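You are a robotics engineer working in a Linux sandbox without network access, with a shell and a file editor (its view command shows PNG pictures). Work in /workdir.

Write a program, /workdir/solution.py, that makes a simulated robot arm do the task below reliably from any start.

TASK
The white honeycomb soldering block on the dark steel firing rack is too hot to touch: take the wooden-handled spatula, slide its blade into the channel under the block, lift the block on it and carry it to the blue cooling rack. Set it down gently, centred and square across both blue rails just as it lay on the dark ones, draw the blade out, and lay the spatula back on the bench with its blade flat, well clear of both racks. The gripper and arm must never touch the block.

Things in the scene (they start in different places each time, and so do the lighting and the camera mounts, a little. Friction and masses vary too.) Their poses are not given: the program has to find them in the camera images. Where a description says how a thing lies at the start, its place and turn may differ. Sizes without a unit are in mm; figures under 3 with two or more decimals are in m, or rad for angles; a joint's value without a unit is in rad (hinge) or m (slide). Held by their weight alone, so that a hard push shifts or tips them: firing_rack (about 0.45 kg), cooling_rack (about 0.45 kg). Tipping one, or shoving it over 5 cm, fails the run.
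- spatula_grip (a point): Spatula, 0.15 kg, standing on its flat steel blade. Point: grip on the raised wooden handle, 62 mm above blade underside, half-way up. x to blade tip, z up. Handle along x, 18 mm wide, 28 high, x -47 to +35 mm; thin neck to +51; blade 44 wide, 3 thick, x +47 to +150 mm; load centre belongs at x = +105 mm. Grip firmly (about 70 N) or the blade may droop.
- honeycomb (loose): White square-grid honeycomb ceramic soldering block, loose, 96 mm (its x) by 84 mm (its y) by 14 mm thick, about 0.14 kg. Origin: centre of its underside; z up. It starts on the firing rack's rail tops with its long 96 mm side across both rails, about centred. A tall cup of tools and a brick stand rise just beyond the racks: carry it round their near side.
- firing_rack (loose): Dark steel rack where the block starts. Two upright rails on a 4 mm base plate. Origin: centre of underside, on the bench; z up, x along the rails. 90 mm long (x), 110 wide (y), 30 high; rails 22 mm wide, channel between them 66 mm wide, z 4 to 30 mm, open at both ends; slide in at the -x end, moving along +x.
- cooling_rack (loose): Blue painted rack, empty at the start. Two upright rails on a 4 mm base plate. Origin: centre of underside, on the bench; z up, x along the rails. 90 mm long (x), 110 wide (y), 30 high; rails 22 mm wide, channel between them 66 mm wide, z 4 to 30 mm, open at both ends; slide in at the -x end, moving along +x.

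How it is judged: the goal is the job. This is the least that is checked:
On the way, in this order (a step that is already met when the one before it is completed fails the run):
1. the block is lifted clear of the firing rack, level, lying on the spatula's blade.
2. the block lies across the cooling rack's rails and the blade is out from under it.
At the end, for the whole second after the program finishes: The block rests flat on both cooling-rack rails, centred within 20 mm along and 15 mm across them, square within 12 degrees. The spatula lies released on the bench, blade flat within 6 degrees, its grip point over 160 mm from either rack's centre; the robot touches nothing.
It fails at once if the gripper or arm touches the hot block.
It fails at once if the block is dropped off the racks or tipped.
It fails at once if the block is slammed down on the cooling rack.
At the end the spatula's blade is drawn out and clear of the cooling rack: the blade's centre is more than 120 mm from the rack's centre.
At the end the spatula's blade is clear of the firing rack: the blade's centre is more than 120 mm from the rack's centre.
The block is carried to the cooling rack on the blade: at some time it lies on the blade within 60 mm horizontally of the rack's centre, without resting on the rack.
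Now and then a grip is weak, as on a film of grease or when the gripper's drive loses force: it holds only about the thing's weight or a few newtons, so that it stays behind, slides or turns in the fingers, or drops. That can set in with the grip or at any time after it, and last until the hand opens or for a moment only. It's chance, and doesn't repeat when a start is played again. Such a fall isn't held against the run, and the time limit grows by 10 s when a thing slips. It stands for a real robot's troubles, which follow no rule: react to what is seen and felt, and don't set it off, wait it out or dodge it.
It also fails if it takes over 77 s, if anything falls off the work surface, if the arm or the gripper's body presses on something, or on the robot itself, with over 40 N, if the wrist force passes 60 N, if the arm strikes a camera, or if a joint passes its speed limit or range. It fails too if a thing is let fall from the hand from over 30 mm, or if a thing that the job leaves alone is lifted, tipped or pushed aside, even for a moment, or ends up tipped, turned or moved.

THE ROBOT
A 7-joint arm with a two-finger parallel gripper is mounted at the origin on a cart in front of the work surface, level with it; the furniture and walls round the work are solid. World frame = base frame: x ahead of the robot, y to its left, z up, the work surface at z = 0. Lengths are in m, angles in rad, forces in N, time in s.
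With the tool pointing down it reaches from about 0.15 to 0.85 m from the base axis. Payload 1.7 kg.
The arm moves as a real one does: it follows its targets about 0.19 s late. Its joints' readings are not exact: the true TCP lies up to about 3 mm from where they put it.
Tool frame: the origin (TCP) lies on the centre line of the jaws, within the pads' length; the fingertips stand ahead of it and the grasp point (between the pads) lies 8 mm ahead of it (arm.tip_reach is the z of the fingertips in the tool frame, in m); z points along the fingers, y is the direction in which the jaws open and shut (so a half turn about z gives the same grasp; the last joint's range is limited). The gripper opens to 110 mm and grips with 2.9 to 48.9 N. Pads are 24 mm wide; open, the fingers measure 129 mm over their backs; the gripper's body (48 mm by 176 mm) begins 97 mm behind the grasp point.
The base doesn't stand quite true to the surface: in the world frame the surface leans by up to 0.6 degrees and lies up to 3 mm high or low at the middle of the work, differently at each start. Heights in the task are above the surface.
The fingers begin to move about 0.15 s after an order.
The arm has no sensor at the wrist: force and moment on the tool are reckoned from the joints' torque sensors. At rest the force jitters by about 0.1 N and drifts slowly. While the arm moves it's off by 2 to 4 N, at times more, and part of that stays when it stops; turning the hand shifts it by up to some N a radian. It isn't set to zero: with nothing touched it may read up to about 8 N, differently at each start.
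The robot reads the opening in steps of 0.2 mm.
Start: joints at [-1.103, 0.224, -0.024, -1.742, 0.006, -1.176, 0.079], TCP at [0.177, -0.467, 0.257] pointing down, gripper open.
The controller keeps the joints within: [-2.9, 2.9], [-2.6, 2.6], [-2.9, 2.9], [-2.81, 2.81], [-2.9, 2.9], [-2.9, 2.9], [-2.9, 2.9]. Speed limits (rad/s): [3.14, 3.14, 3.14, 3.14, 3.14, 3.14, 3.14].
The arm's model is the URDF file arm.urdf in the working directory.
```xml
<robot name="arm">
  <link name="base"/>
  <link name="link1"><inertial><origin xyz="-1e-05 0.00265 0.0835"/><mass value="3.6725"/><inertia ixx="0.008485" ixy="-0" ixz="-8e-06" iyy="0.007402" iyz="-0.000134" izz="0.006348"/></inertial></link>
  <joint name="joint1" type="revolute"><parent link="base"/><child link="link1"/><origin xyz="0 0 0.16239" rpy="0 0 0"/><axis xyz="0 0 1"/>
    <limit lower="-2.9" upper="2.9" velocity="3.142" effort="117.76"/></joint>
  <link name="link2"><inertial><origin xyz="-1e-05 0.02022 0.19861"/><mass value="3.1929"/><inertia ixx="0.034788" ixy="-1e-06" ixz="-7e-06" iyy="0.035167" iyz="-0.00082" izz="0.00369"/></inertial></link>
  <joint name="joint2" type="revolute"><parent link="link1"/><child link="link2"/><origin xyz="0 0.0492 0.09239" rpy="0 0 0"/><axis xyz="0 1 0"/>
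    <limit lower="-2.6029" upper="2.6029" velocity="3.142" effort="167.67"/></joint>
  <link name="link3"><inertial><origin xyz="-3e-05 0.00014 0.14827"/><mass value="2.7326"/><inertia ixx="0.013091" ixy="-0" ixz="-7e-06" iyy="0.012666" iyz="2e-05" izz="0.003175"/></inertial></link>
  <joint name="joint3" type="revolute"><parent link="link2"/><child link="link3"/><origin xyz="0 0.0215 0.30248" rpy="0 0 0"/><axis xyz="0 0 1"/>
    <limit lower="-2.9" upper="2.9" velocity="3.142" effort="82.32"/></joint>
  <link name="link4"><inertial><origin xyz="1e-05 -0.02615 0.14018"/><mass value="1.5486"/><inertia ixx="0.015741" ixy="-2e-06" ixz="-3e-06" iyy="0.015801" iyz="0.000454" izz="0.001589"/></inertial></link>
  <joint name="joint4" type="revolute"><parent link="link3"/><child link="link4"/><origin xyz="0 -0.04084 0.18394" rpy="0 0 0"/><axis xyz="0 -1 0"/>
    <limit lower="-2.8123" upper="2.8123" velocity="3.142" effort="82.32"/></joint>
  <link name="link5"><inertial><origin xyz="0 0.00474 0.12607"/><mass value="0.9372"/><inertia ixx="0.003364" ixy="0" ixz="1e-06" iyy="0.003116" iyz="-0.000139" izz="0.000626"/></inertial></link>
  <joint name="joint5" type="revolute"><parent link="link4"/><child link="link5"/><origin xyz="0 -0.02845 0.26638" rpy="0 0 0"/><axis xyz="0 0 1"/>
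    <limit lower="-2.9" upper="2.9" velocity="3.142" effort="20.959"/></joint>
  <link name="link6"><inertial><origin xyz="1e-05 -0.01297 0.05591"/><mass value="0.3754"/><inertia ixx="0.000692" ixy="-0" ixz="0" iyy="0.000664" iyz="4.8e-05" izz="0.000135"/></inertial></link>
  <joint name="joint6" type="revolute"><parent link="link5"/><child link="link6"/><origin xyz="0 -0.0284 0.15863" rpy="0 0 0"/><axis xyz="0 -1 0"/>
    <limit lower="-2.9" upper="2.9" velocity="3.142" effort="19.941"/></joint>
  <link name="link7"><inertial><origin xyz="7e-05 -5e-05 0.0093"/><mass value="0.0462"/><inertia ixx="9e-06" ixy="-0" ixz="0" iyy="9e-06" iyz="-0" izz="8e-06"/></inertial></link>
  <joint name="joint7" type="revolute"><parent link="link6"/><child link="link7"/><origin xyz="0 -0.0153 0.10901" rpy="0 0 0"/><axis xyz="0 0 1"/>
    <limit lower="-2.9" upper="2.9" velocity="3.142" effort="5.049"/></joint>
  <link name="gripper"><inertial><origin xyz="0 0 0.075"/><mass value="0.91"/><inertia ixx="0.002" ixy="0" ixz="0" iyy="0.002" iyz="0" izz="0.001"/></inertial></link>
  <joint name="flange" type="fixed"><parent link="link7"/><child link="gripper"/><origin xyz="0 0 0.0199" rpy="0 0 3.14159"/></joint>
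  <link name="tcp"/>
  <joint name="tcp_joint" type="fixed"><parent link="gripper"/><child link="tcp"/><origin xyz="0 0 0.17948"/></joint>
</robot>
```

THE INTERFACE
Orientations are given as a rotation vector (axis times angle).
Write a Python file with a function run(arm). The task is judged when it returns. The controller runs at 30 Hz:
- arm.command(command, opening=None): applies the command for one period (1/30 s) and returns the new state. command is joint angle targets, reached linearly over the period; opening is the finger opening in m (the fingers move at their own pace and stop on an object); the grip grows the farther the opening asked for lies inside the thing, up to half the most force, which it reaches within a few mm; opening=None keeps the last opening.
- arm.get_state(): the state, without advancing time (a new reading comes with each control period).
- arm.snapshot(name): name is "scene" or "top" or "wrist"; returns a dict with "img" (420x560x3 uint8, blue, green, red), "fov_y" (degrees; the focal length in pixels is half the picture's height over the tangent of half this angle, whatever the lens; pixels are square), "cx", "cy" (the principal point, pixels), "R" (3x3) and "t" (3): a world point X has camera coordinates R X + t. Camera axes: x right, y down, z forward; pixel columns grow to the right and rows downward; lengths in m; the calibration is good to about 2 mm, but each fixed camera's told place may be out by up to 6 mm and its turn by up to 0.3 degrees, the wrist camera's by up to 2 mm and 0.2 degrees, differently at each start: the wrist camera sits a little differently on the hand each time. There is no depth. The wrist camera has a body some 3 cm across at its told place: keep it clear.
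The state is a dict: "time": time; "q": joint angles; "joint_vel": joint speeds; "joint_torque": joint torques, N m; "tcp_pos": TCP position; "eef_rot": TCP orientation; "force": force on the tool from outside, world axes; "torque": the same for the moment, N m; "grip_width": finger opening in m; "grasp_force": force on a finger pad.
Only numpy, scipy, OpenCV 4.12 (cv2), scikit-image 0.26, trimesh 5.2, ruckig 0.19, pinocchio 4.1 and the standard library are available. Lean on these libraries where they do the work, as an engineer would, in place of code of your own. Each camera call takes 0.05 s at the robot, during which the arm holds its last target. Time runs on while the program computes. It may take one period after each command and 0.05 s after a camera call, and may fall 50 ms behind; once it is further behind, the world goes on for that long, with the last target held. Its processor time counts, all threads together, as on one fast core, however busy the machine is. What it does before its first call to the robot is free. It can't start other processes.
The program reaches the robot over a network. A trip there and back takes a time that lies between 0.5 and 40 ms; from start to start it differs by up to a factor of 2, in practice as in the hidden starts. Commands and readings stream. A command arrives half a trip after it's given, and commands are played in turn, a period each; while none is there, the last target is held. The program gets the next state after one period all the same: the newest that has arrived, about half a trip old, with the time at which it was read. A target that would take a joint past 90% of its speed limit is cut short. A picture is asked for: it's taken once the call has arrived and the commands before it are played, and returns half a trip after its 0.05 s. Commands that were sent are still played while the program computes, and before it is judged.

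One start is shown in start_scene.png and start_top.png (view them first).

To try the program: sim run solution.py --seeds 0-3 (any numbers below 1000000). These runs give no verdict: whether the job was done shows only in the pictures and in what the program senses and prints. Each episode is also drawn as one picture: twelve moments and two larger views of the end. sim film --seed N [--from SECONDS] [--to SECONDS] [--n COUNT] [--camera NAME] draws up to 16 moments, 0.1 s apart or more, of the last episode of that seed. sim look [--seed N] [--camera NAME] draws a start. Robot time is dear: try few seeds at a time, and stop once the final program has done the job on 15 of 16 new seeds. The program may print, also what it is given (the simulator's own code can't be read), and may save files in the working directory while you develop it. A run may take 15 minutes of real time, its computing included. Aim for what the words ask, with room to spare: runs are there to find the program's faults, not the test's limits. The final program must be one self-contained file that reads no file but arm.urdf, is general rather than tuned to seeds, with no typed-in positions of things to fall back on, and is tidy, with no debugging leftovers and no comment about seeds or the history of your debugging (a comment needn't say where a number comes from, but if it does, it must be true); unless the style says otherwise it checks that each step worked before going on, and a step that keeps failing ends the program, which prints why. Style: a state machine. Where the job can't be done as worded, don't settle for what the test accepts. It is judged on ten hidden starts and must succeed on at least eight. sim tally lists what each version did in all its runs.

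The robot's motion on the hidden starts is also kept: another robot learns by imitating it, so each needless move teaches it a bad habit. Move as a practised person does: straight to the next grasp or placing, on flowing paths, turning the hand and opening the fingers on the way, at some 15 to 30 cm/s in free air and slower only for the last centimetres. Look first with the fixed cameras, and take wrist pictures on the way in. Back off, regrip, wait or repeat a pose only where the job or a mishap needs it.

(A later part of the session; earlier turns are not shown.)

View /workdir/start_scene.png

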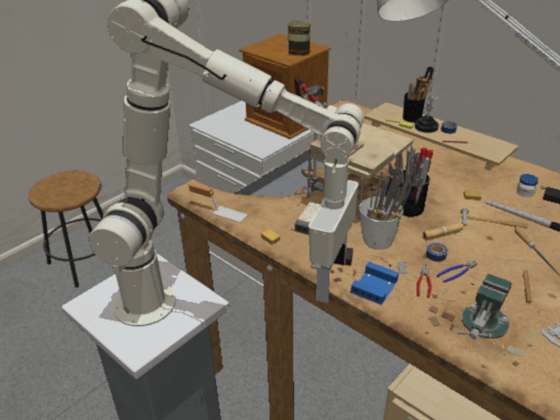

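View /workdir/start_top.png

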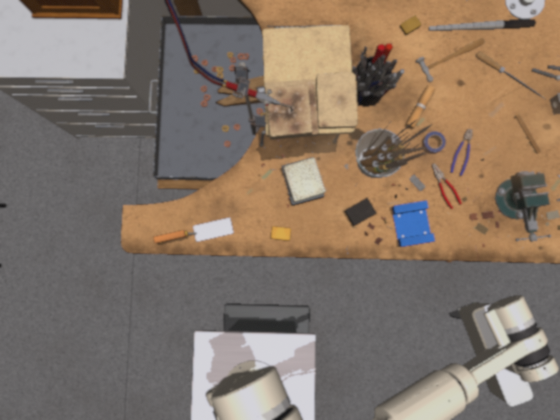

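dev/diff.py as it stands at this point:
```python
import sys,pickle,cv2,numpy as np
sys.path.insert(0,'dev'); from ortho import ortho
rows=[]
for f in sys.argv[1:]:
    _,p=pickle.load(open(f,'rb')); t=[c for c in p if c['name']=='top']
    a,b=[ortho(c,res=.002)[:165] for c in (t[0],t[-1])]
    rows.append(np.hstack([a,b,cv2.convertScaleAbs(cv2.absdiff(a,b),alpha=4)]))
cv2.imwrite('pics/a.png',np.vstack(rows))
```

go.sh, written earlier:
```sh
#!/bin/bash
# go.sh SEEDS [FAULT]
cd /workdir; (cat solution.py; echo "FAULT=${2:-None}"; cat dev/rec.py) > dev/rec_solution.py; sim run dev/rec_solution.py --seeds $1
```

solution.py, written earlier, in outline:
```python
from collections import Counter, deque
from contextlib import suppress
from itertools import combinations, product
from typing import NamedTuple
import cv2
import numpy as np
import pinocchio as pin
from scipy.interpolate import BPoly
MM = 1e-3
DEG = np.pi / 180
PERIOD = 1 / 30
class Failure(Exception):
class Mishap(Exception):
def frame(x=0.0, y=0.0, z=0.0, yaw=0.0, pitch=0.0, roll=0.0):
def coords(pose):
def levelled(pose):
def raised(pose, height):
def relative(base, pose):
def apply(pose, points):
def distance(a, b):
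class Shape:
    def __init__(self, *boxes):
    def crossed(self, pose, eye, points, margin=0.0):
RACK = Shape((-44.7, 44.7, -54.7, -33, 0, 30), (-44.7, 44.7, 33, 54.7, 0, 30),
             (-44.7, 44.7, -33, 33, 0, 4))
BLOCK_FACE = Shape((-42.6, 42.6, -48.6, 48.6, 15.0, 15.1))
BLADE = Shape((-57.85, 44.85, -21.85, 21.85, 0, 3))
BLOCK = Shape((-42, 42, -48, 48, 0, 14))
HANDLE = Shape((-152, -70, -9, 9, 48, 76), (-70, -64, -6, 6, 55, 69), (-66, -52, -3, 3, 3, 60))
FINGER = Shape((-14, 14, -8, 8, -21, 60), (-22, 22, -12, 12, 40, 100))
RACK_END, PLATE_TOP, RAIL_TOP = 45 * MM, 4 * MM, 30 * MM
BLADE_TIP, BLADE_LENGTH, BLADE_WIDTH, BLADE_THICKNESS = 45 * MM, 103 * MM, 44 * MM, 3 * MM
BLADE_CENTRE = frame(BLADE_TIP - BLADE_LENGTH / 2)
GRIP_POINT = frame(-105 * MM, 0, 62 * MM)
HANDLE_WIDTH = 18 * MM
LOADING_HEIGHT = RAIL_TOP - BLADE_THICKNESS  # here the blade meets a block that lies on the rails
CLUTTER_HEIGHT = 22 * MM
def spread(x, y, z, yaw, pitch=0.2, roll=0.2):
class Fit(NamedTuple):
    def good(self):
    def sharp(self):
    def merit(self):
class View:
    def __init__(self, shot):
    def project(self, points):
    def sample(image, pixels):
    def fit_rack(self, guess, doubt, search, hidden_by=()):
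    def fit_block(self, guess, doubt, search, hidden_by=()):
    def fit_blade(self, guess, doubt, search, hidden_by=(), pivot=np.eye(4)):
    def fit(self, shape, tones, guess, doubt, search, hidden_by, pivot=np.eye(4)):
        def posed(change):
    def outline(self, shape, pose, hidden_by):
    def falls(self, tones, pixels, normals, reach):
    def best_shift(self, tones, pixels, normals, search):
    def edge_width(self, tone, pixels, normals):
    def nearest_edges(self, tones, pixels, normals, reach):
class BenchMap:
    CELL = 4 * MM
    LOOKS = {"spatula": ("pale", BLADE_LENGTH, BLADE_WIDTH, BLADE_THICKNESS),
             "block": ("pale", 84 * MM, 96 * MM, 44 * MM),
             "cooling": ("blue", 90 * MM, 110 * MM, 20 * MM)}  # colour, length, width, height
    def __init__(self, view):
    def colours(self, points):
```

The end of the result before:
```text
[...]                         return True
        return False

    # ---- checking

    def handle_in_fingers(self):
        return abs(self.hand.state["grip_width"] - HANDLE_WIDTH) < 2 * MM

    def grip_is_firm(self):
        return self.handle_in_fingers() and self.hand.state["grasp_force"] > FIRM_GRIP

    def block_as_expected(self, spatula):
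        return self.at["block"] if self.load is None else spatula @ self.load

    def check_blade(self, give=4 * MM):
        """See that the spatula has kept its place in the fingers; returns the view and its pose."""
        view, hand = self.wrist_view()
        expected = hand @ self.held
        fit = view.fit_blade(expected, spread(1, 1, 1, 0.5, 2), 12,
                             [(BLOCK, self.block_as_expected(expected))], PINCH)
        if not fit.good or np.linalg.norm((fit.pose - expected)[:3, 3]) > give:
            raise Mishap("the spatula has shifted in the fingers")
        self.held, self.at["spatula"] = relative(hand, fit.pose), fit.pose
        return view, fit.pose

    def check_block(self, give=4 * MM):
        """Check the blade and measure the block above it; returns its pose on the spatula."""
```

```bash
cd /workdir && cat > dev/t14.py <<'E'
import sys; sys.path[:0]=['.','dev']
from solution import *
import pickle
A=np.array([.636,-.026,.163]);B=np.array([.649,-.229,.163])
tools=np.array([(0.562,-0.344,0.244),(0.584,-0.357,0.247),(0.575,-0.315,0.132),(0.585,-0.293,0.128),(0.631,-0.31,0.216)])
base=np.array([.61,-.305,.02])
obs={'slab':np.array([B+u*(A-B)+[w,0,h] for u in np.linspace(0,1,40) for w in np.linspace(0,.1,11) for h in(0,.015,.03,.06)]),
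 'legs':np.array([[p[0],p[1],z] for p in(A,B) for z in np.linspace(0,.16,16)]),
 'cup':np.array([[.615+r*np.cos(a),-.305+r*np.sin(a),z] for a in np.linspace(0,6.28,50) for z,r in [(z,.054) for z in np.linspace(0,.097,8)]]),
 'tools':np.array([base+u*(t-base) for t in tools for u in np.linspace(.3,1,25)])}
body=np.array([[[-.024,.024],[-.088,.088],[.089,.18]],[[.057,.089],[-.016,.016],[.14,.18]],[[-.014,.014],[-.04,.04],[-.02,.09]]])
def bd(P,b): return np.linalg.norm(np.maximum(np.maximum(b[None,:,:,0]-P[:,None],P[:,None]-b[None,:,:,1]),0),axis=2).min()
R=[]
for seed,at,sc,lane,*_ in pickle.load(open('data/layouts.pkl','rb')):
    o={}
    for k,P in obs.items():
        m=1
        for n in('firing','cooling'):
            rk=at[n];w=sc[n]
            for sp in (w.gate(rk),w.mouth(rk),w.bend(rk),raised(rk,.015),raised(rk,.064)):
                m=min(m,bd(apply(np.linalg.inv(sp@GRASP),P),body))
            rk=at[n]
            if k in('cup','legs'): m=min(m,bd(apply(np.linalg.inv(raised(rk,.06)),P),BLOCK.boxes)+.01)
        o[k]=round(m*1e3)
    R.append((min(o.values()),seed,o,[np.round(coords(at[n])[[0,1,3]]*[1,1,1/DEG],3).tolist() for n in('firing','cooling')]))
for r in sorted(R,key=lambda r:r[0])[:14]: print(r)
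E
python3 dev/t14.py
```

```text
(5, '114', {'slab': 5, 'legs': 10, 'cup': 70, 'tools': 47}, [[0.47, -0.417, -78.664], [0.582, -0.141, -81.267]])
(7, '137', {'slab': 7, 'legs': 11, 'cup': 89, 'tools': 91}, [[0.563, -0.131, -89.154], [0.44, -0.369, -84.058]])
(12, '195', {'slab': 12, 'legs': 13, 'cup': 44, 'tools': 61}, [[0.534, -0.141, -91.26], [0.493, -0.382, -78.204]])
(12, '221', {'slab': 12, 'legs': 15, 'cup': 41, 'tools': 79}, [[0.569, -0.126, -88.403], [0.483, -0.325, -87.4]])
(12, '264', {'slab': 12, 'legs': 15, 'cup': 82, 'tools': 71}, [[0.546, -0.121, -92.297], [0.465, -0.418, -73.293]])
(14, '249', {'slab': 14, 'legs': 14, 'cup': 51, 'tools': 52}, [[0.517, -0.14, -98.195], [0.475, -0.395, -86.135]])
(15, '263', {'slab': 15, 'legs': 18, 'cup': 78, 'tools': 97}, [[0.559, -0.14, -79.328], [0.449, -0.352, -82.627]])
(17, '224', {'slab': 44, 'legs': 64, 'cup': 37, 'tools': 17}, [[0.462, -0.408, -101.15], [0.462, -0.025, -72.936]])
(19, '212', {'slab': 19, 'legs': 21, 'cup': 86, 'tools': 123}, [[0.441, -0.342, -76.152], [0.571, -0.132, -79.053]])
(20, '100', {'slab': 20, 'legs': 23, 'cup': 70, 'tools': 68}, [[0.553, -0.111, -93.041], [0.476, -0.413, -73.358]])
(21, '278', {'slab': 21, 'legs': 22, 'cup': 66, 'tools': 152}, [[0.527, -0.141, -90.093], [0.447, -0.285, -72.177]])
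(21, '293', {'slab': 54, 'legs': 21, 'cup': 38, 'tools': 81}, [[0.58, -0.068, -86.66], [0.486, -0.326, -83.612]])
(24, '186', {'slab': 32, 'legs': 24, 'cup': 46, 'tools': 71}, [[0.576, -0.1, -86.705], [0.485, -0.362, -81.08]])
(28, '183', {'slab': 61, 'legs': 28, 'cup': 69, 'tools': 109}, [[0.454, -0.307, -89.845], [0.574, -0.066, -84.154]])
```

```bash
cd /workdir && dev/go.sh 114,137,222,224 2>&1 | tail -40; ls -t data/r_*.pkl | head -4
```

```text
seed 114: ran (17.87 s, 0.24 s of it while the program computed)
  peaks (forces smoothed over 0.04 s; joint_speed as a share of its limit): {'wrist_N': 4.21, 'joint_speed': 0.36}
  printed:
    Done: the block is -0.6 mm along, +1.2 mm across and +0.0 degrees off the cooling rack's centre; the blade lies 253 mm from the nearer rack.
    data/r_466627206 minq 0.44 {'firing': 'd75 p9.5 m21.8', 'cooling': 'd8 p9.1 m16.1'}
    on firing [-4.5 -2.9 30.0 | 0.1 -0.2 0.0] load [0.1 -3.5 2.9 | -0.1 -0.3 0.0] on cooling [-0.6 1.2 30.0 | 0.0 -0.4 0.0]
seed 137: ran (18.02 s, 0.25 s of it while the program computed)
  peaks (forces smoothed over 0.04 s; joint_speed as a share of its limit): {'wrist_N': 3.45, 'joint_speed': 0.41}
  printed:
    Done: the block is -0.1 mm along, +1.5 mm across and +0.1 degrees off the cooling rack's centre; the blade lies 329 mm from the nearer rack.
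    data/r_465699090 minq 0.40 {'firing': 'd8 p9.1 m16.1', 'cooling': 'd75 p9.3 m21.7'}
    on firing [-0.6 2.7 30.0 | 1.4 -0.1 0.1] load [-0.5 1.9 2.9 | 1.5 -0.2 -0.0] on cooling [-0.1 1.5 29.9 | 0.1 -0.2 -0.0]
seed 222: ran (17.33 s, 0.24 s of it while the program computed)
  peaks (forces smoothed over 0.04 s; joint_speed as a share of its limit): {'wrist_N': 3.95, 'joint_speed': 0.39}
  printed:
    Done: the block is -0.9 mm along, +0.3 mm across and -0.0 degrees off the cooling rack's centre; the blade lies 257 mm from the nearer rack.
    data/r_470122015 minq 0.46 {'firing': 'd8 p9.1 m16.1', 'cooling': 'd75 p9.1 m21.5'}
    on firing [-0.7 -0.8 30.0 | -1.0 0.0 -0.1] load [-0.5 -1.9 2.6 | -0.9 -0.2 -0.1] on cooling [-0.9 0.3 29.9 | -0.0 -0.1 -0.2]
seed 224: ran (24.32 s, 0.32 s of it while the program computed)
  peaks (forces smoothed over 0.04 s; joint_speed as a share of its limit): {'wrist_N': 3.87, 'joint_speed': 0.4}
  printed:
    5.1 s, approach: the grip gave way
    7.2 s, approach: the grip gave way
    Done: the block is -0.1 mm along, +0.3 mm across and +0.0 degrees off the cooling rack's centre; the blade lies 171 mm from the nearer rack.
    data/r_476933341 minq 0.29 {'firing': 'd8 p9.1 m16.1', 'cooling': 'd8 p9.1 m16.1'}
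    on firing [-3.6 -2.1 30.0 | -1.5 -0.0 -0.1] load [-0.5 -2.5 2.1 | -1.6 0.1 -0.1] on cooling [-0.1 0.3 30.0 | 0.0 0.2 -0.3]
seed 114 drawn, picture: /workdir/pics/film_62_114.png
seed 137 drawn, picture: /workdir/pics/film_62_137.png
seed 222 drawn, picture: /workdir/pics/film_62_222.png
seed 224 drawn, picture: /workdir/pics/film_62_224.png
4 run
data/r_476933341.pkl
data/r_470122015.pkl
data/r_466627206.pkl
data/r_465699090.pkl
```

```bash
cd /workdir && F="data/r_466627206.pkl data/r_465699090.pkl data/r_470122015.pkl data/r_476933341.pkl"; python3 dev/ana.py $F; python3 dev/diff.py $F; sim tally | tail -3
```

View /workdir/pics/film_62_114.png

View /workdir/pics/a.png

```text
466627206 appr:f 11 appr:b 5 scoo:f 7 scoo:b 5 lift:f 10 cup 41 edge 93 carr:f 21 carr:c 17 lowe:c 6 with:c 7 with:b 8 put_:c 14 put_:b 13 | touch 33 mm/s gf 24.4
465699090 scoo:f 11 scoo:b 8 lift:f 10 cup 53 edge 83 carr:f 21 carr:c 20 lowe:c 8 with:c 6 with:b 5 put_:c 14 put_:b 12 | touch 32 mm/s gf 24.4
470122015 appr:c 18 scoo:f 10 scoo:b 7 lift:f 9 cup 50 edge 86 carr:f 20 carr:c 21 lowe:c 8 with:c 7 with:b 6 put_:c 13 put_:b 10 | touch 35 mm/s gf 24.4
476933341 appr:c 16 appr:b 28 scoo:f 10 scoo:b 8 lift:f 10 cup 50 edge 87 carr:f 21 carr:c 18 lowe:c 7 with:c 7 with:b 9 put_:c 14 put_:b 15 | touch 34 mm/s gf 13.7
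version 31, dev/e4.py: 1 runs, on seeds 10; peak wrist force 1 N, highest fall 0 mm, largest shift of a thing to be left alone 0 mm
version 32, dev/rec_solution.py: 4 runs, on seeds 114,137,222,224; peak wrist force 4 N, highest fall 1 mm, largest shift of a thing to be left alone 6 mm
The program as it stands hasn't run.
```

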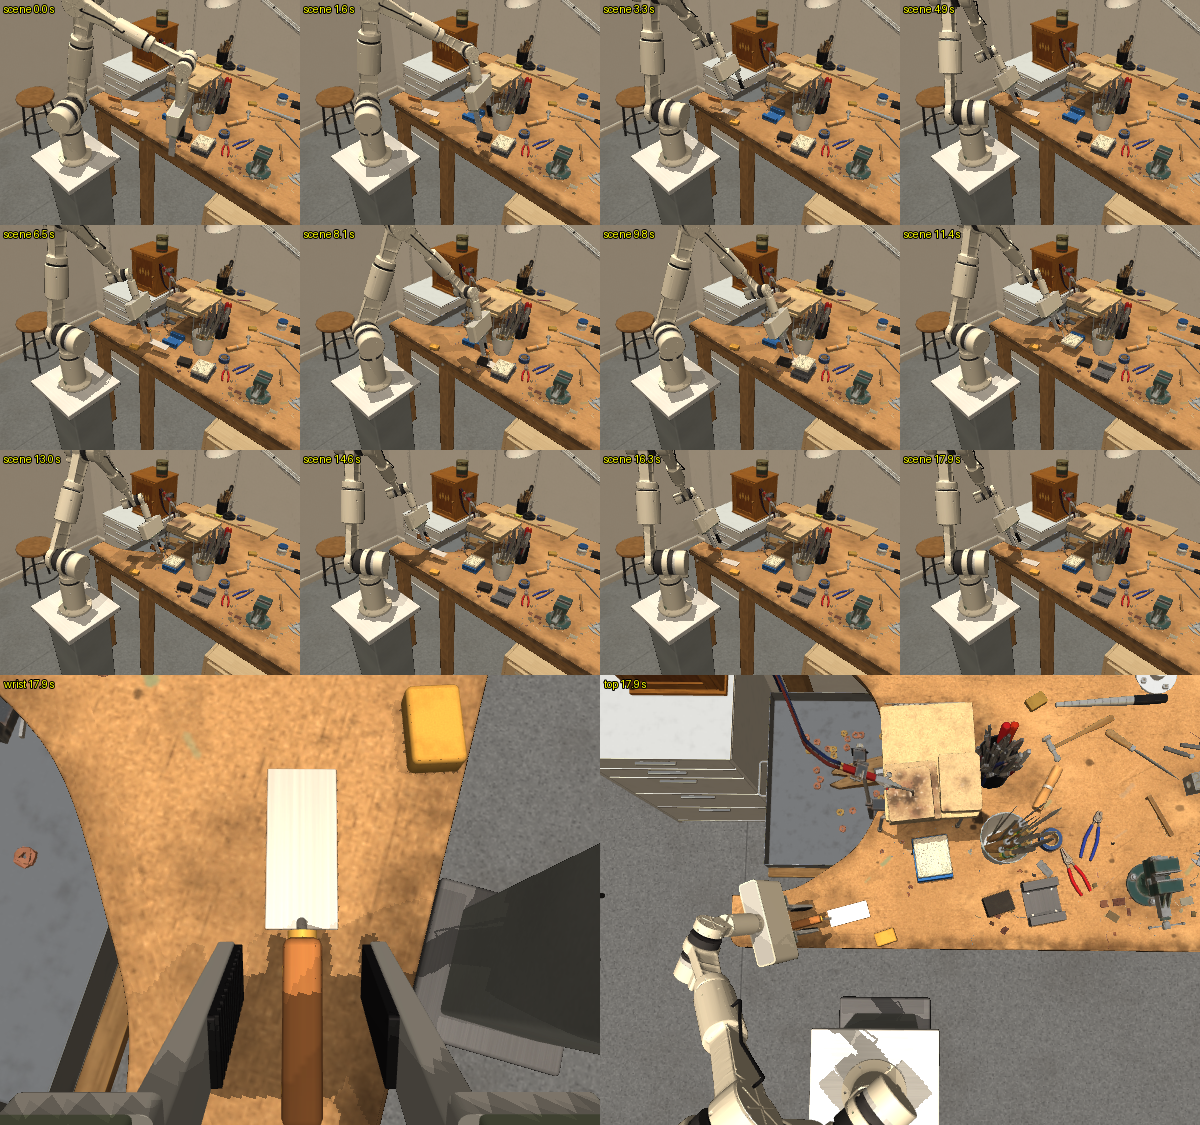

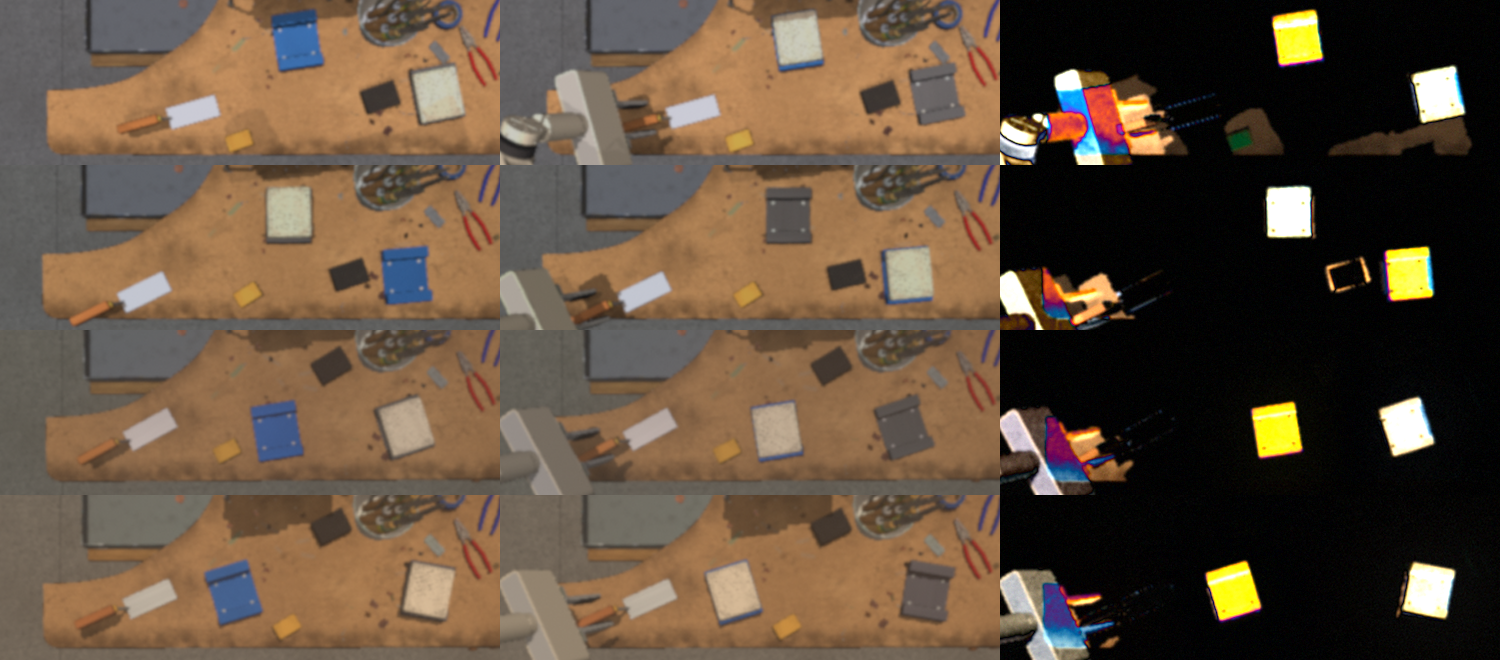

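```bash
cd /workdir && sim film --seed 137 --from 11.6 --to 14.6 --n 16 --camera wrist; cat > dev/t15.py <<'E'
import sys; sys.path[:0]=['.','dev']
from solution import *
import pickle,lib
log,p=pickle.load(open(sys.argv[1],'rb')); rk=sys.argv[2]
print([round(c['time'],2) for c in p])
for s in log:
    if s['state'] in sys.argv[3].split(','):
        S=relative(s['at'][rk],lib.fk(s['q'])@Hand.TURN_OVER@s['held'])
        h=apply(S,np.array([-.058,0,0]))*1e3; t=apply(S,np.array([.045,0,0]))*1e3
        if abs(h[0])<220: print('%.2f %s heel gap %.1f y %.1f z %.1f tip %.1f z %.1f'%(s['time'],s['state'],-h[0]-45,h[1],h[2],t[0],t[2]),np.round(s['force'],1))
E
python3 dev/t15.py data/r_465699090.pkl cooling carry,lower,withdraw,put_back
```

```text
picture: /workdir/pics/part_10_137.png
[0.07, 0.14, 1.77, 2.83, 3.8, 5.08, 5.62, 6.84, 8.25, 9.12, 10.41, 11.82, 13.13, 14.91, 16.56, 16.71]
10.09 carry heel gap 174.0 y 54.1 z 57.6 tip -116.3 z 57.5 [ 2.4 -4.  -2.9]
10.12 carry heel gap 168.6 y 50.2 z 57.1 tip -110.9 z 57.1 [ 2.6 -2.7 -2.9]
10.16 carry heel gap 163.1 y 46.5 z 56.7 tip -105.3 z 56.6 [ 2.  -3.2 -3.4]
10.19 carry heel gap 157.5 y 42.9 z 56.2 tip -99.7 z 56.1 [ 2.5 -3.1 -2.2]
10.22 carry heel gap 151.8 y 39.6 z 55.7 tip -94.0 z 55.6 [ 1.3 -4.9 -2.4]
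10.26 carry heel gap 146.0 y 36.4 z 55.2 tip -88.2 z 55.2 [ 1.3 -4.8 -3.2]
10.29 carry heel gap 140.1 y 33.3 z 54.7 tip -82.3 z 54.7 [ 0.3 -4.4 -1.5]
10.32 carry heel gap 134.1 y 30.5 z 54.2 tip -76.3 z 54.2 [ 2.5 -4.1 -1.7]
10.44 carry heel gap 112.8 y 21.5 z 52.4 tip -54.9 z 52.3 [ 1.5 -5.5 -2.3]
10.47 carry heel gap 107.5 y 19.2 z 52.0 tip -49.7 z 51.9 [ 1.2 -5.9 -1.8]
10.51 carry heel gap 103.3 y 17.3 z 51.6 tip -45.5 z 51.6 [ 0.9 -6.3 -0.4]
10.54 carry heel gap 99.9 y 16.1 z 51.3 tip -42.0 z 51.3 [ 0.  -5.3 -1.7]
10.57 carry heel gap 96.2 y 15.4 z 51.0 tip -38.4 z 50.9 [ 1.5 -3.7 -1.8]
10.61 carry heel gap 92.0 y 14.7 z 50.6 tip -34.1 z 50.5 [ 1.1 -3.6 -0.6]
10.64 carry heel gap 87.2 y 13.7 z 50.3 tip -29.3 z 50.3 [ 1.1 -4.5 -1.8]
10.68 lower heel gap 81.8 y 12.5 z 50.1 tip -23.9 z 50.0 [ 1.5 -2.8 -3.6]
10.71 lower heel gap 76.0 y 11.2 z 49.9 tip -18.1 z 49.8 [ 2.  -3.1 -2.9]
10.74 lower heel gap 70.0 y 9.9 z 49.6 tip -12.1 z 49.6 [ 2.4 -3.8 -1.3]
10.78 lower heel gap 63.7 y 8.5 z 49.2 tip -5.8 z 49.2 [ 1.6 -3.3 -3.1]
10.81 lower heel gap 57.5 y 7.2 z 48.7 tip 0.4 z 48.7 [ 0.9 -4.1 -1.1]
10.84 lower heel gap 51.3 y 5.6 z 48.0 tip 6.6 z 47.9 [ 0.1 -3.5 -0. ]
10.88 lower heel gap 45.2 y 3.9 z 47.2 tip 12.7 z 47.2 [ 0.1 -4.1 -2.1]
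10.91 lower heel gap 39.4 y 2.5 z 46.4 tip 18.6 z 46.4 [-0.4 -6.2 -2.2]
10.94 lower heel gap 33.9 y 1.5 z 45.7 tip 24.0 z 45.6 [ 0.3 -3.4 -2. ]
10.97 lower heel gap 29.1 y 0.7 z 44.8 tip 28.9 z 44.8 [ 1.6 -4.3 -2.6]
11.01 lower heel gap 24.9 y 0.1 z 43.9 tip 33.1 z 43.9 [-0.5 -4.6 -1.1]
11.04 lower heel gap 21.4 y -0.3 z 42.8 tip 36.5 z 42.9 [ 0.7 -3.7 -1.2]
11.07 lower heel gap 18.8 y -0.5 z 41.6 tip 39.1 z 41.6 [ 1.3 -4.6 -0.5]
11.11 lower heel gap 16.8 y -0.7 z 40.3 tip 41.1 z 40.3 [ 1.7 -4.8 -1.6]
11.14 lower heel gap 15.4 y -0.7 z 39.0 tip 42.5 z 39.0 [ 2.9 -5.5 -1.1]
11.18 lower heel gap 14.4 y -0.3 z 37.7 tip 43.5 z 37.8 [ 1.1 -4.8 -1.4]
11.21 lower heel gap 13.7 y 0.1 z 36.6 tip 44.2 z 36.6 [ 1.3 -5.7 -0.3]
11.24 lower heel gap 13.3 y 0.4 z 35.4 tip 44.7 z 35.5 [ 1.9 -4.9 -1. ]
11.28 lower heel gap 13.0 y 0.5 z 34.3 tip 44.9 z 34.4 [ 2.5 -6.1 -0.8]
11.31 lower heel gap 12.9 y 0.4 z 33.1 tip 45.0 z 33.2 [ 2.1 -6.3 -2.5]
11.34 lower heel gap 12.9 y 0.4 z 32.1 tip 45.0 z 32.1 [ 1.6 -4.6 -2. ]
11.38 lower heel gap 12.9 y 0.2 z 31.0 tip 45.1 z 31.0 [ 1.1 -4.6 -1.6]
11.41 lower heel gap 12.9 y 0.0 z 30.0 tip 45.1 z 30.1 [ 0.3 -5.2 -1. ]
11.44 lower heel gap 12.8 y -0.0 z 29.1 tip 45.2 z 29.1 [ 0.5 -3.9 -2.3]
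11.47 lower heel gap 12.8 y -0.1 z 28.1 tip 45.2 z 28.2 [ 0.7 -4.1 -2. ]
11.51 lower heel gap 12.7 y -0.1 z 27.2 tip 45.2 z 27.2 [ 0.5 -3.8 -0.5]
11.54 lower heel gap 12.6 y 0.0 z 26.2 tip 45.3 z 26.3 [ 0.7 -5.1 -0.4]
11.57 lower heel gap 12.5 y 0.1 z 25.2 tip 45.5 z 25.3 [-0.2 -5.3  0.1]
11.61 lower heel gap 12.3 y 0.2 z 24.1 tip 45.6 z 24.2 [ 0.6 -5.3 -0.2]
11.64 lower heel gap 12.3 y 0.2 z 22.8 tip 45.6 z 22.9 [ 0.9 -4.2  0.1]
11.68 lower heel gap 12.3 y 0.0 z 21.5 tip 45.7 z 21.5 [ 2.2 -3.9 -0.3]
11.71 lower heel gap 12.3 y -0.1 z 20.2 tip 45.6 z 20.2 [ 1.9 -4.9 -0.5]
11.74 lower heel gap 12.4 y -0.3 z 19.0 tip 45.6 z 19.0 [ 1.7 -4.7 -0.2]
11.86 withdraw heel gap 12.3 y 0.3 z 16.5 tip 45.7 z 16.6 [ 0.2 -4.2 -0.4]
11.89 withdraw heel gap 12.3 y 0.3 z 16.2 tip 45.7 z 16.4 [ 0.7 -4.3 -0.2]
11.93 withdraw heel gap 12.3 y 0.4 z 16.1 tip 45.7 z 16.2 [ 0.8 -4.2 -0.4]
11.96 withdraw heel gap 12.3 y 0.5 z 16.0 tip 45.7 z 16.1 [ 0.9 -4.6  0. ]
11.99 withdraw heel gap 12.2 y 0.5 z 15.9 tip 45.7 z 16.0 [ 0.9 -4.6  0.1]
12.03 withdraw heel gap 12.2 y 0.5 z 15.9 tip 45.7 z 16.1 [ 0.6 -4.6  0.1]
12.06 withdraw heel gap 12.3 y 0.5 z 15.8 tip 45.7 z 15.9 [ 1.1 -5.   0.1]
12.09 withdraw heel gap 12.7 y 0.0 z 15.4 tip 45.3 z 15.3 [ 2.  -4.8 -0.3]
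12.12 withdraw heel gap 13.4 y -0.7 z 14.9 tip 44.6 z 14.4 [ 2.  -4.1  0.7]
12.16 withdraw heel gap 14.0 y -1.1 z 14.7 tip 44.0 z 13.7 [ 1.4 -4.5  0.6]
12.19 withdraw heel gap 14.7 y -1.3 z 14.7 tip 43.3 z 13.2 [-0.1 -4.8  0.8]
12.22 withdraw heel gap 15.4 y -1.3 z 15.0 tip 42.6 z 12.7 [ 0.3 -4.2  1.7]
12.26 withdraw heel gap 16.2 y -1.2 z 15.4 tip 41.8 z 12.3 [ 1.5 -3.6  0.8]
12.29 withdraw heel gap 17.0 y -1.1 z 16.0 tip 40.9 z 11.9 [ 1.8 -4.8  0.3]
12.32 withdraw heel gap 17.9 y -1.2 z 16.8 tip 40.0 z 11.5 [ 1.3 -5.1 -0.7]
12.36 withdraw heel gap 18.7 y -1.3 z 17.6 tip 39.0 z 11.2 [ 0.5 -5.7 -1.8]
12.39 withdraw heel gap 19.8 y -1.3 z 18.5 tip 38.0 z 10.9 [ 1.1 -4.5  0.2]
12.43 withdraw heel gap 20.8 y -1.4 z 19.4 tip 36.8 z 10.6 [ 0.8 -4.4 -1.1]
12.46 withdraw heel gap 22.0 y -1.4 z 20.4 tip 35.5 z 10.3 [ 1.2 -5.  -0.7]
12.49 withdraw heel gap 23.4 y -1.4 z 21.4 tip 34.0 z 10.2 [ 1.8 -5.9 -1.7]
12.53 withdraw heel gap 25.1 y -1.3 z 22.3 tip 32.1 z 10.1 [ 0.9 -5.1 -0.8]
12.56 withdraw heel gap 27.2 y -1.2 z 23.3 tip 30.0 z 10.1 [-0.1 -5.7 -3. ]
12.59 withdraw heel gap 29.7 y -1.1 z 24.3 tip 27.3 z 10.2 [ 0.8 -5.  -2.5]
12.62 withdraw heel gap 32.5 y -1.2 z 25.2 tip 24.5 z 10.5 [ 1.8 -6.1 -0.2]
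12.66 withdraw heel gap 35.8 y -1.3 z 26.1 tip 21.1 z 10.9 [ 0.4 -6.7 -2. ]
12.69 withdraw heel gap 39.5 y -0.9 z 27.2 tip 17.3 z 11.6 [ 1.1 -6.7 -1. ]
12.72 withdraw heel gap 43.7 y -0.4 z 28.3 tip 13.1 z 12.4 [ 2.2 -5.4 -1.1]
12.76 withdraw heel gap 48.3 y -0.1 z 29.3 tip 8.4 z 13.2 [ 1.1 -5.9  0. ]
12.79 withdraw heel gap 53.3 y -0.1 z 30.2 tip 3.4 z 13.9 [ 2.1 -5.  -0.1]
12.82 withdraw heel gap 58.5 y -0.1 z 31.1 tip -1.8 z 14.7 [ 2.  -5.1 -1.3]
12.86 withdraw heel gap 63.8 y -0.1 z 31.9 tip -7.1 z 15.4 [ 0.4 -4.4 -0.4]
12.89 withdraw heel gap 69.0 y -0.1 z 32.7 tip -12.3 z 16.2 [-0.3 -4.4 -0.4]
12.93 withdraw heel gap 74.2 y 0.0 z 33.6 tip -17.5 z 17.0 [ 1.9 -3.1 -0.2]
12.96 withdraw heel gap 79.3 y 0.1 z 34.5 tip -22.7 z 17.8 [ 1.5 -5.2 -2. ]
12.99 withdraw heel gap 84.4 y 0.2 z 35.4 tip -27.7 z 18.7 [ 1.  -4.1 -0.3]
13.03 withdraw heel gap 89.5 y 0.2 z 36.2 tip -32.8 z 19.5 [-0.6 -4.6 -1.9]
13.06 withdraw heel gap 94.5 y 0.2 z 37.1 tip -37.9 z 20.4 [ 0.7 -4.8  1. ]
13.17 put_back heel gap 110.5 y 0.1 z 40.5 tip -53.8 z 23.9 [ 0.8 -4.9 -0.5]
13.20 put_back heel gap 114.6 y 0.2 z 41.7 tip -58.0 z 25.1 [ 1.  -3.3 -0.2]
13.23 put_back heel gap 117.9 y 0.3 z 42.8 tip -61.2 z 26.2 [ 0.9 -4.9 -1.3]
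13.27 put_back heel gap 120.6 y 0.5 z 43.8 tip -63.9 z 27.2 [ 1.4 -3.5 -1.7]
13.30 put_back heel gap 123.3 y 0.4 z 44.9 tip -66.6 z 28.3 [ 1.2 -4.8 -0.5]
13.33 put_back heel gap 126.3 y 0.1 z 46.3 tip -69.6 z 29.7 [ 2.2 -5.6 -1.8]
13.37 put_back heel gap 129.6 y -0.1 z 48.0 tip -72.9 z 31.4 [ 0.7 -4.3 -3.2]
13.40 put_back heel gap 133.4 y -0.2 z 50.1 tip -76.8 z 33.5 [ 1.3 -5.3 -1.1]
13.43 put_back heel gap 137.7 y -0.2 z 52.4 tip -81.1 z 35.9 [ 0.9 -3.9 -1.7]
13.47 put_back heel gap 142.6 y -0.1 z 54.9 tip -85.9 z 38.4 [ 0.7 -5.6 -0.6]
13.50 put_back heel gap 148.0 y 0.1 z 57.3 tip -91.4 z 41.0 [ 1.8 -4.7 -0.8]
13.53 put_back heel gap 154.2 y 0.2 z 59.6 tip -97.5 z 43.4 [ 1.6 -5.1  1.1]
13.57 put_back heel gap 161.0 y 0.3 z 61.7 tip -104.2 z 45.7 [ 1.9 -6.4 -0.8]
13.60 put_back heel gap 168.5 y 0.3 z 63.4 tip -111.8 z 47.6 [ 1.9 -5.5 -0.4]
```

View /workdir/pics/part_10_137.png

```bash
cd /workdir && cat > dev/t16.py <<'E'
import sys; sys.path[:0]=['.','dev']
from solution import *
import pickle,lib
log,p=pickle.load(open('data/r_465699090.pkl','rb'))
ims=[cv2.resize(p[i]['img'],None,fx=1.5,fy=1.5,interpolation=cv2.INTER_CUBIC) for i in (2,10,11,12)]
cv2.imwrite('pics/a.png',np.vstack([np.hstack(ims[:2]),np.hstack(ims[2:])]))
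E
python3 dev/t16.py
```

View /workdir/pics/a.png

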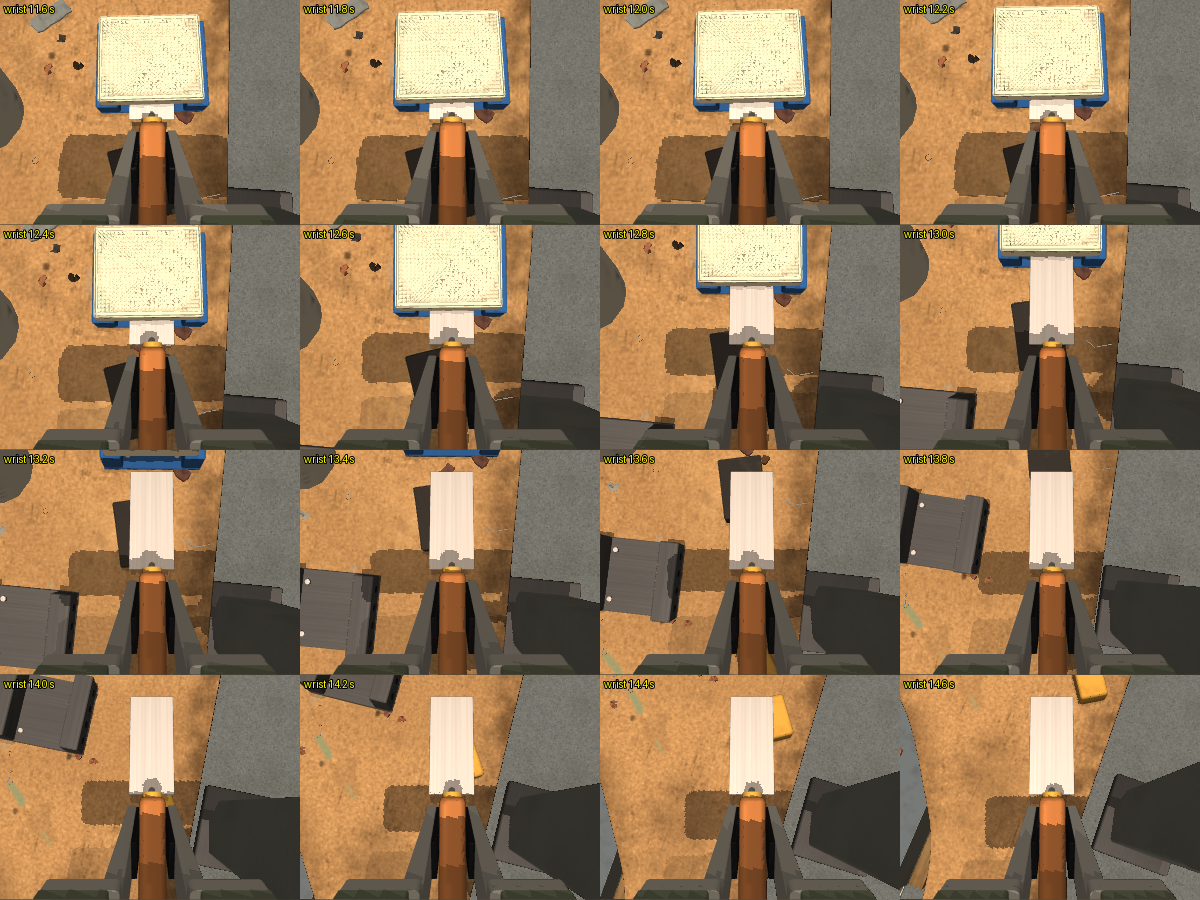

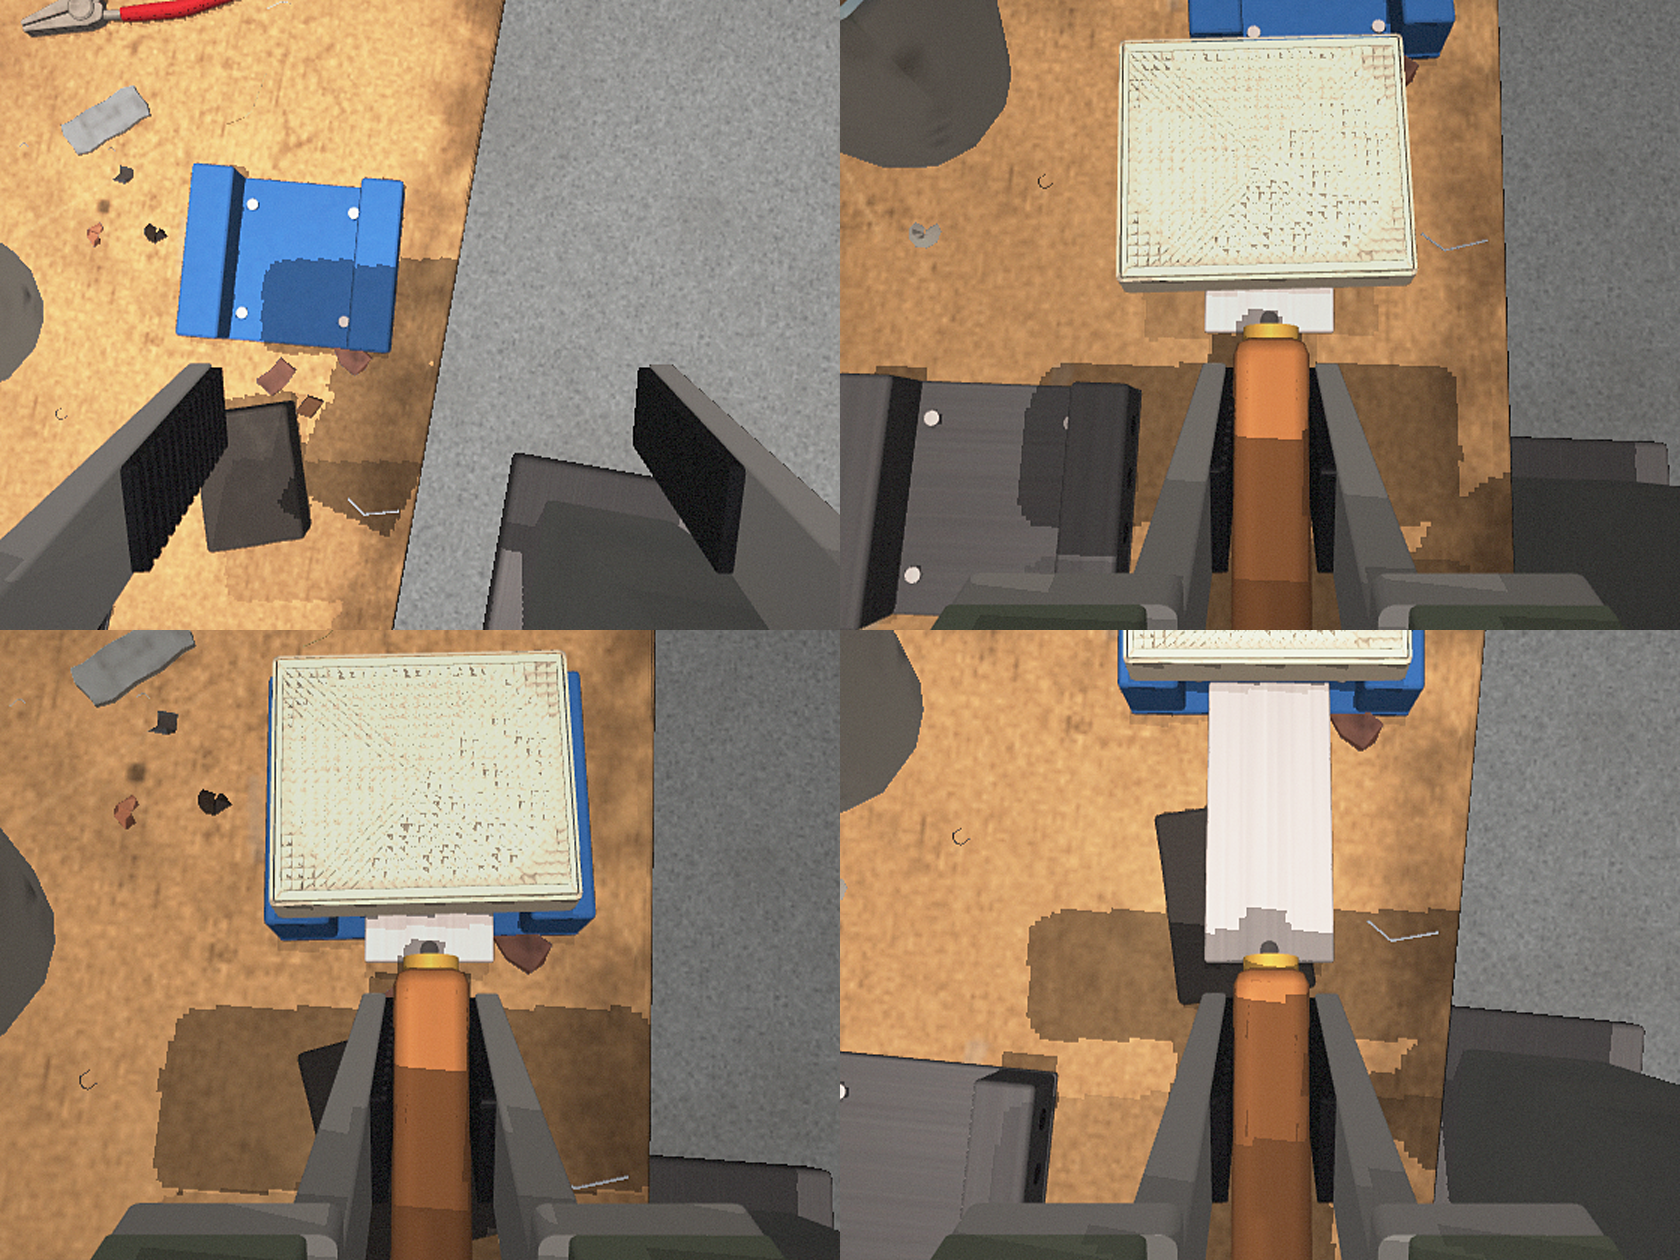

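```bash
cd /workdir && cat > dev/t16.py <<'E'
import sys; sys.path[:0]=['.','dev']
from solution import *
import pickle,lib
log,p=pickle.load(open('data/r_466627206.pkl','rb'))
ims=[cv2.putText((255*(c['img']/255.)**.6).astype(np.uint8),str(i),(5,25),0,1,(0,0,255),2) for i,c in enumerate(p)]
while len(ims)%4: ims.append(ims[0]*0)
cv2.imwrite('pics/a.png',cv2.resize(np.vstack([np.hstack(ims[i:i+4]) for i in range(0,len(ims),4)]),None,fx=.75,fy=.75))
E
python3 dev/t16.py
```

View /workdir/pics/a.png

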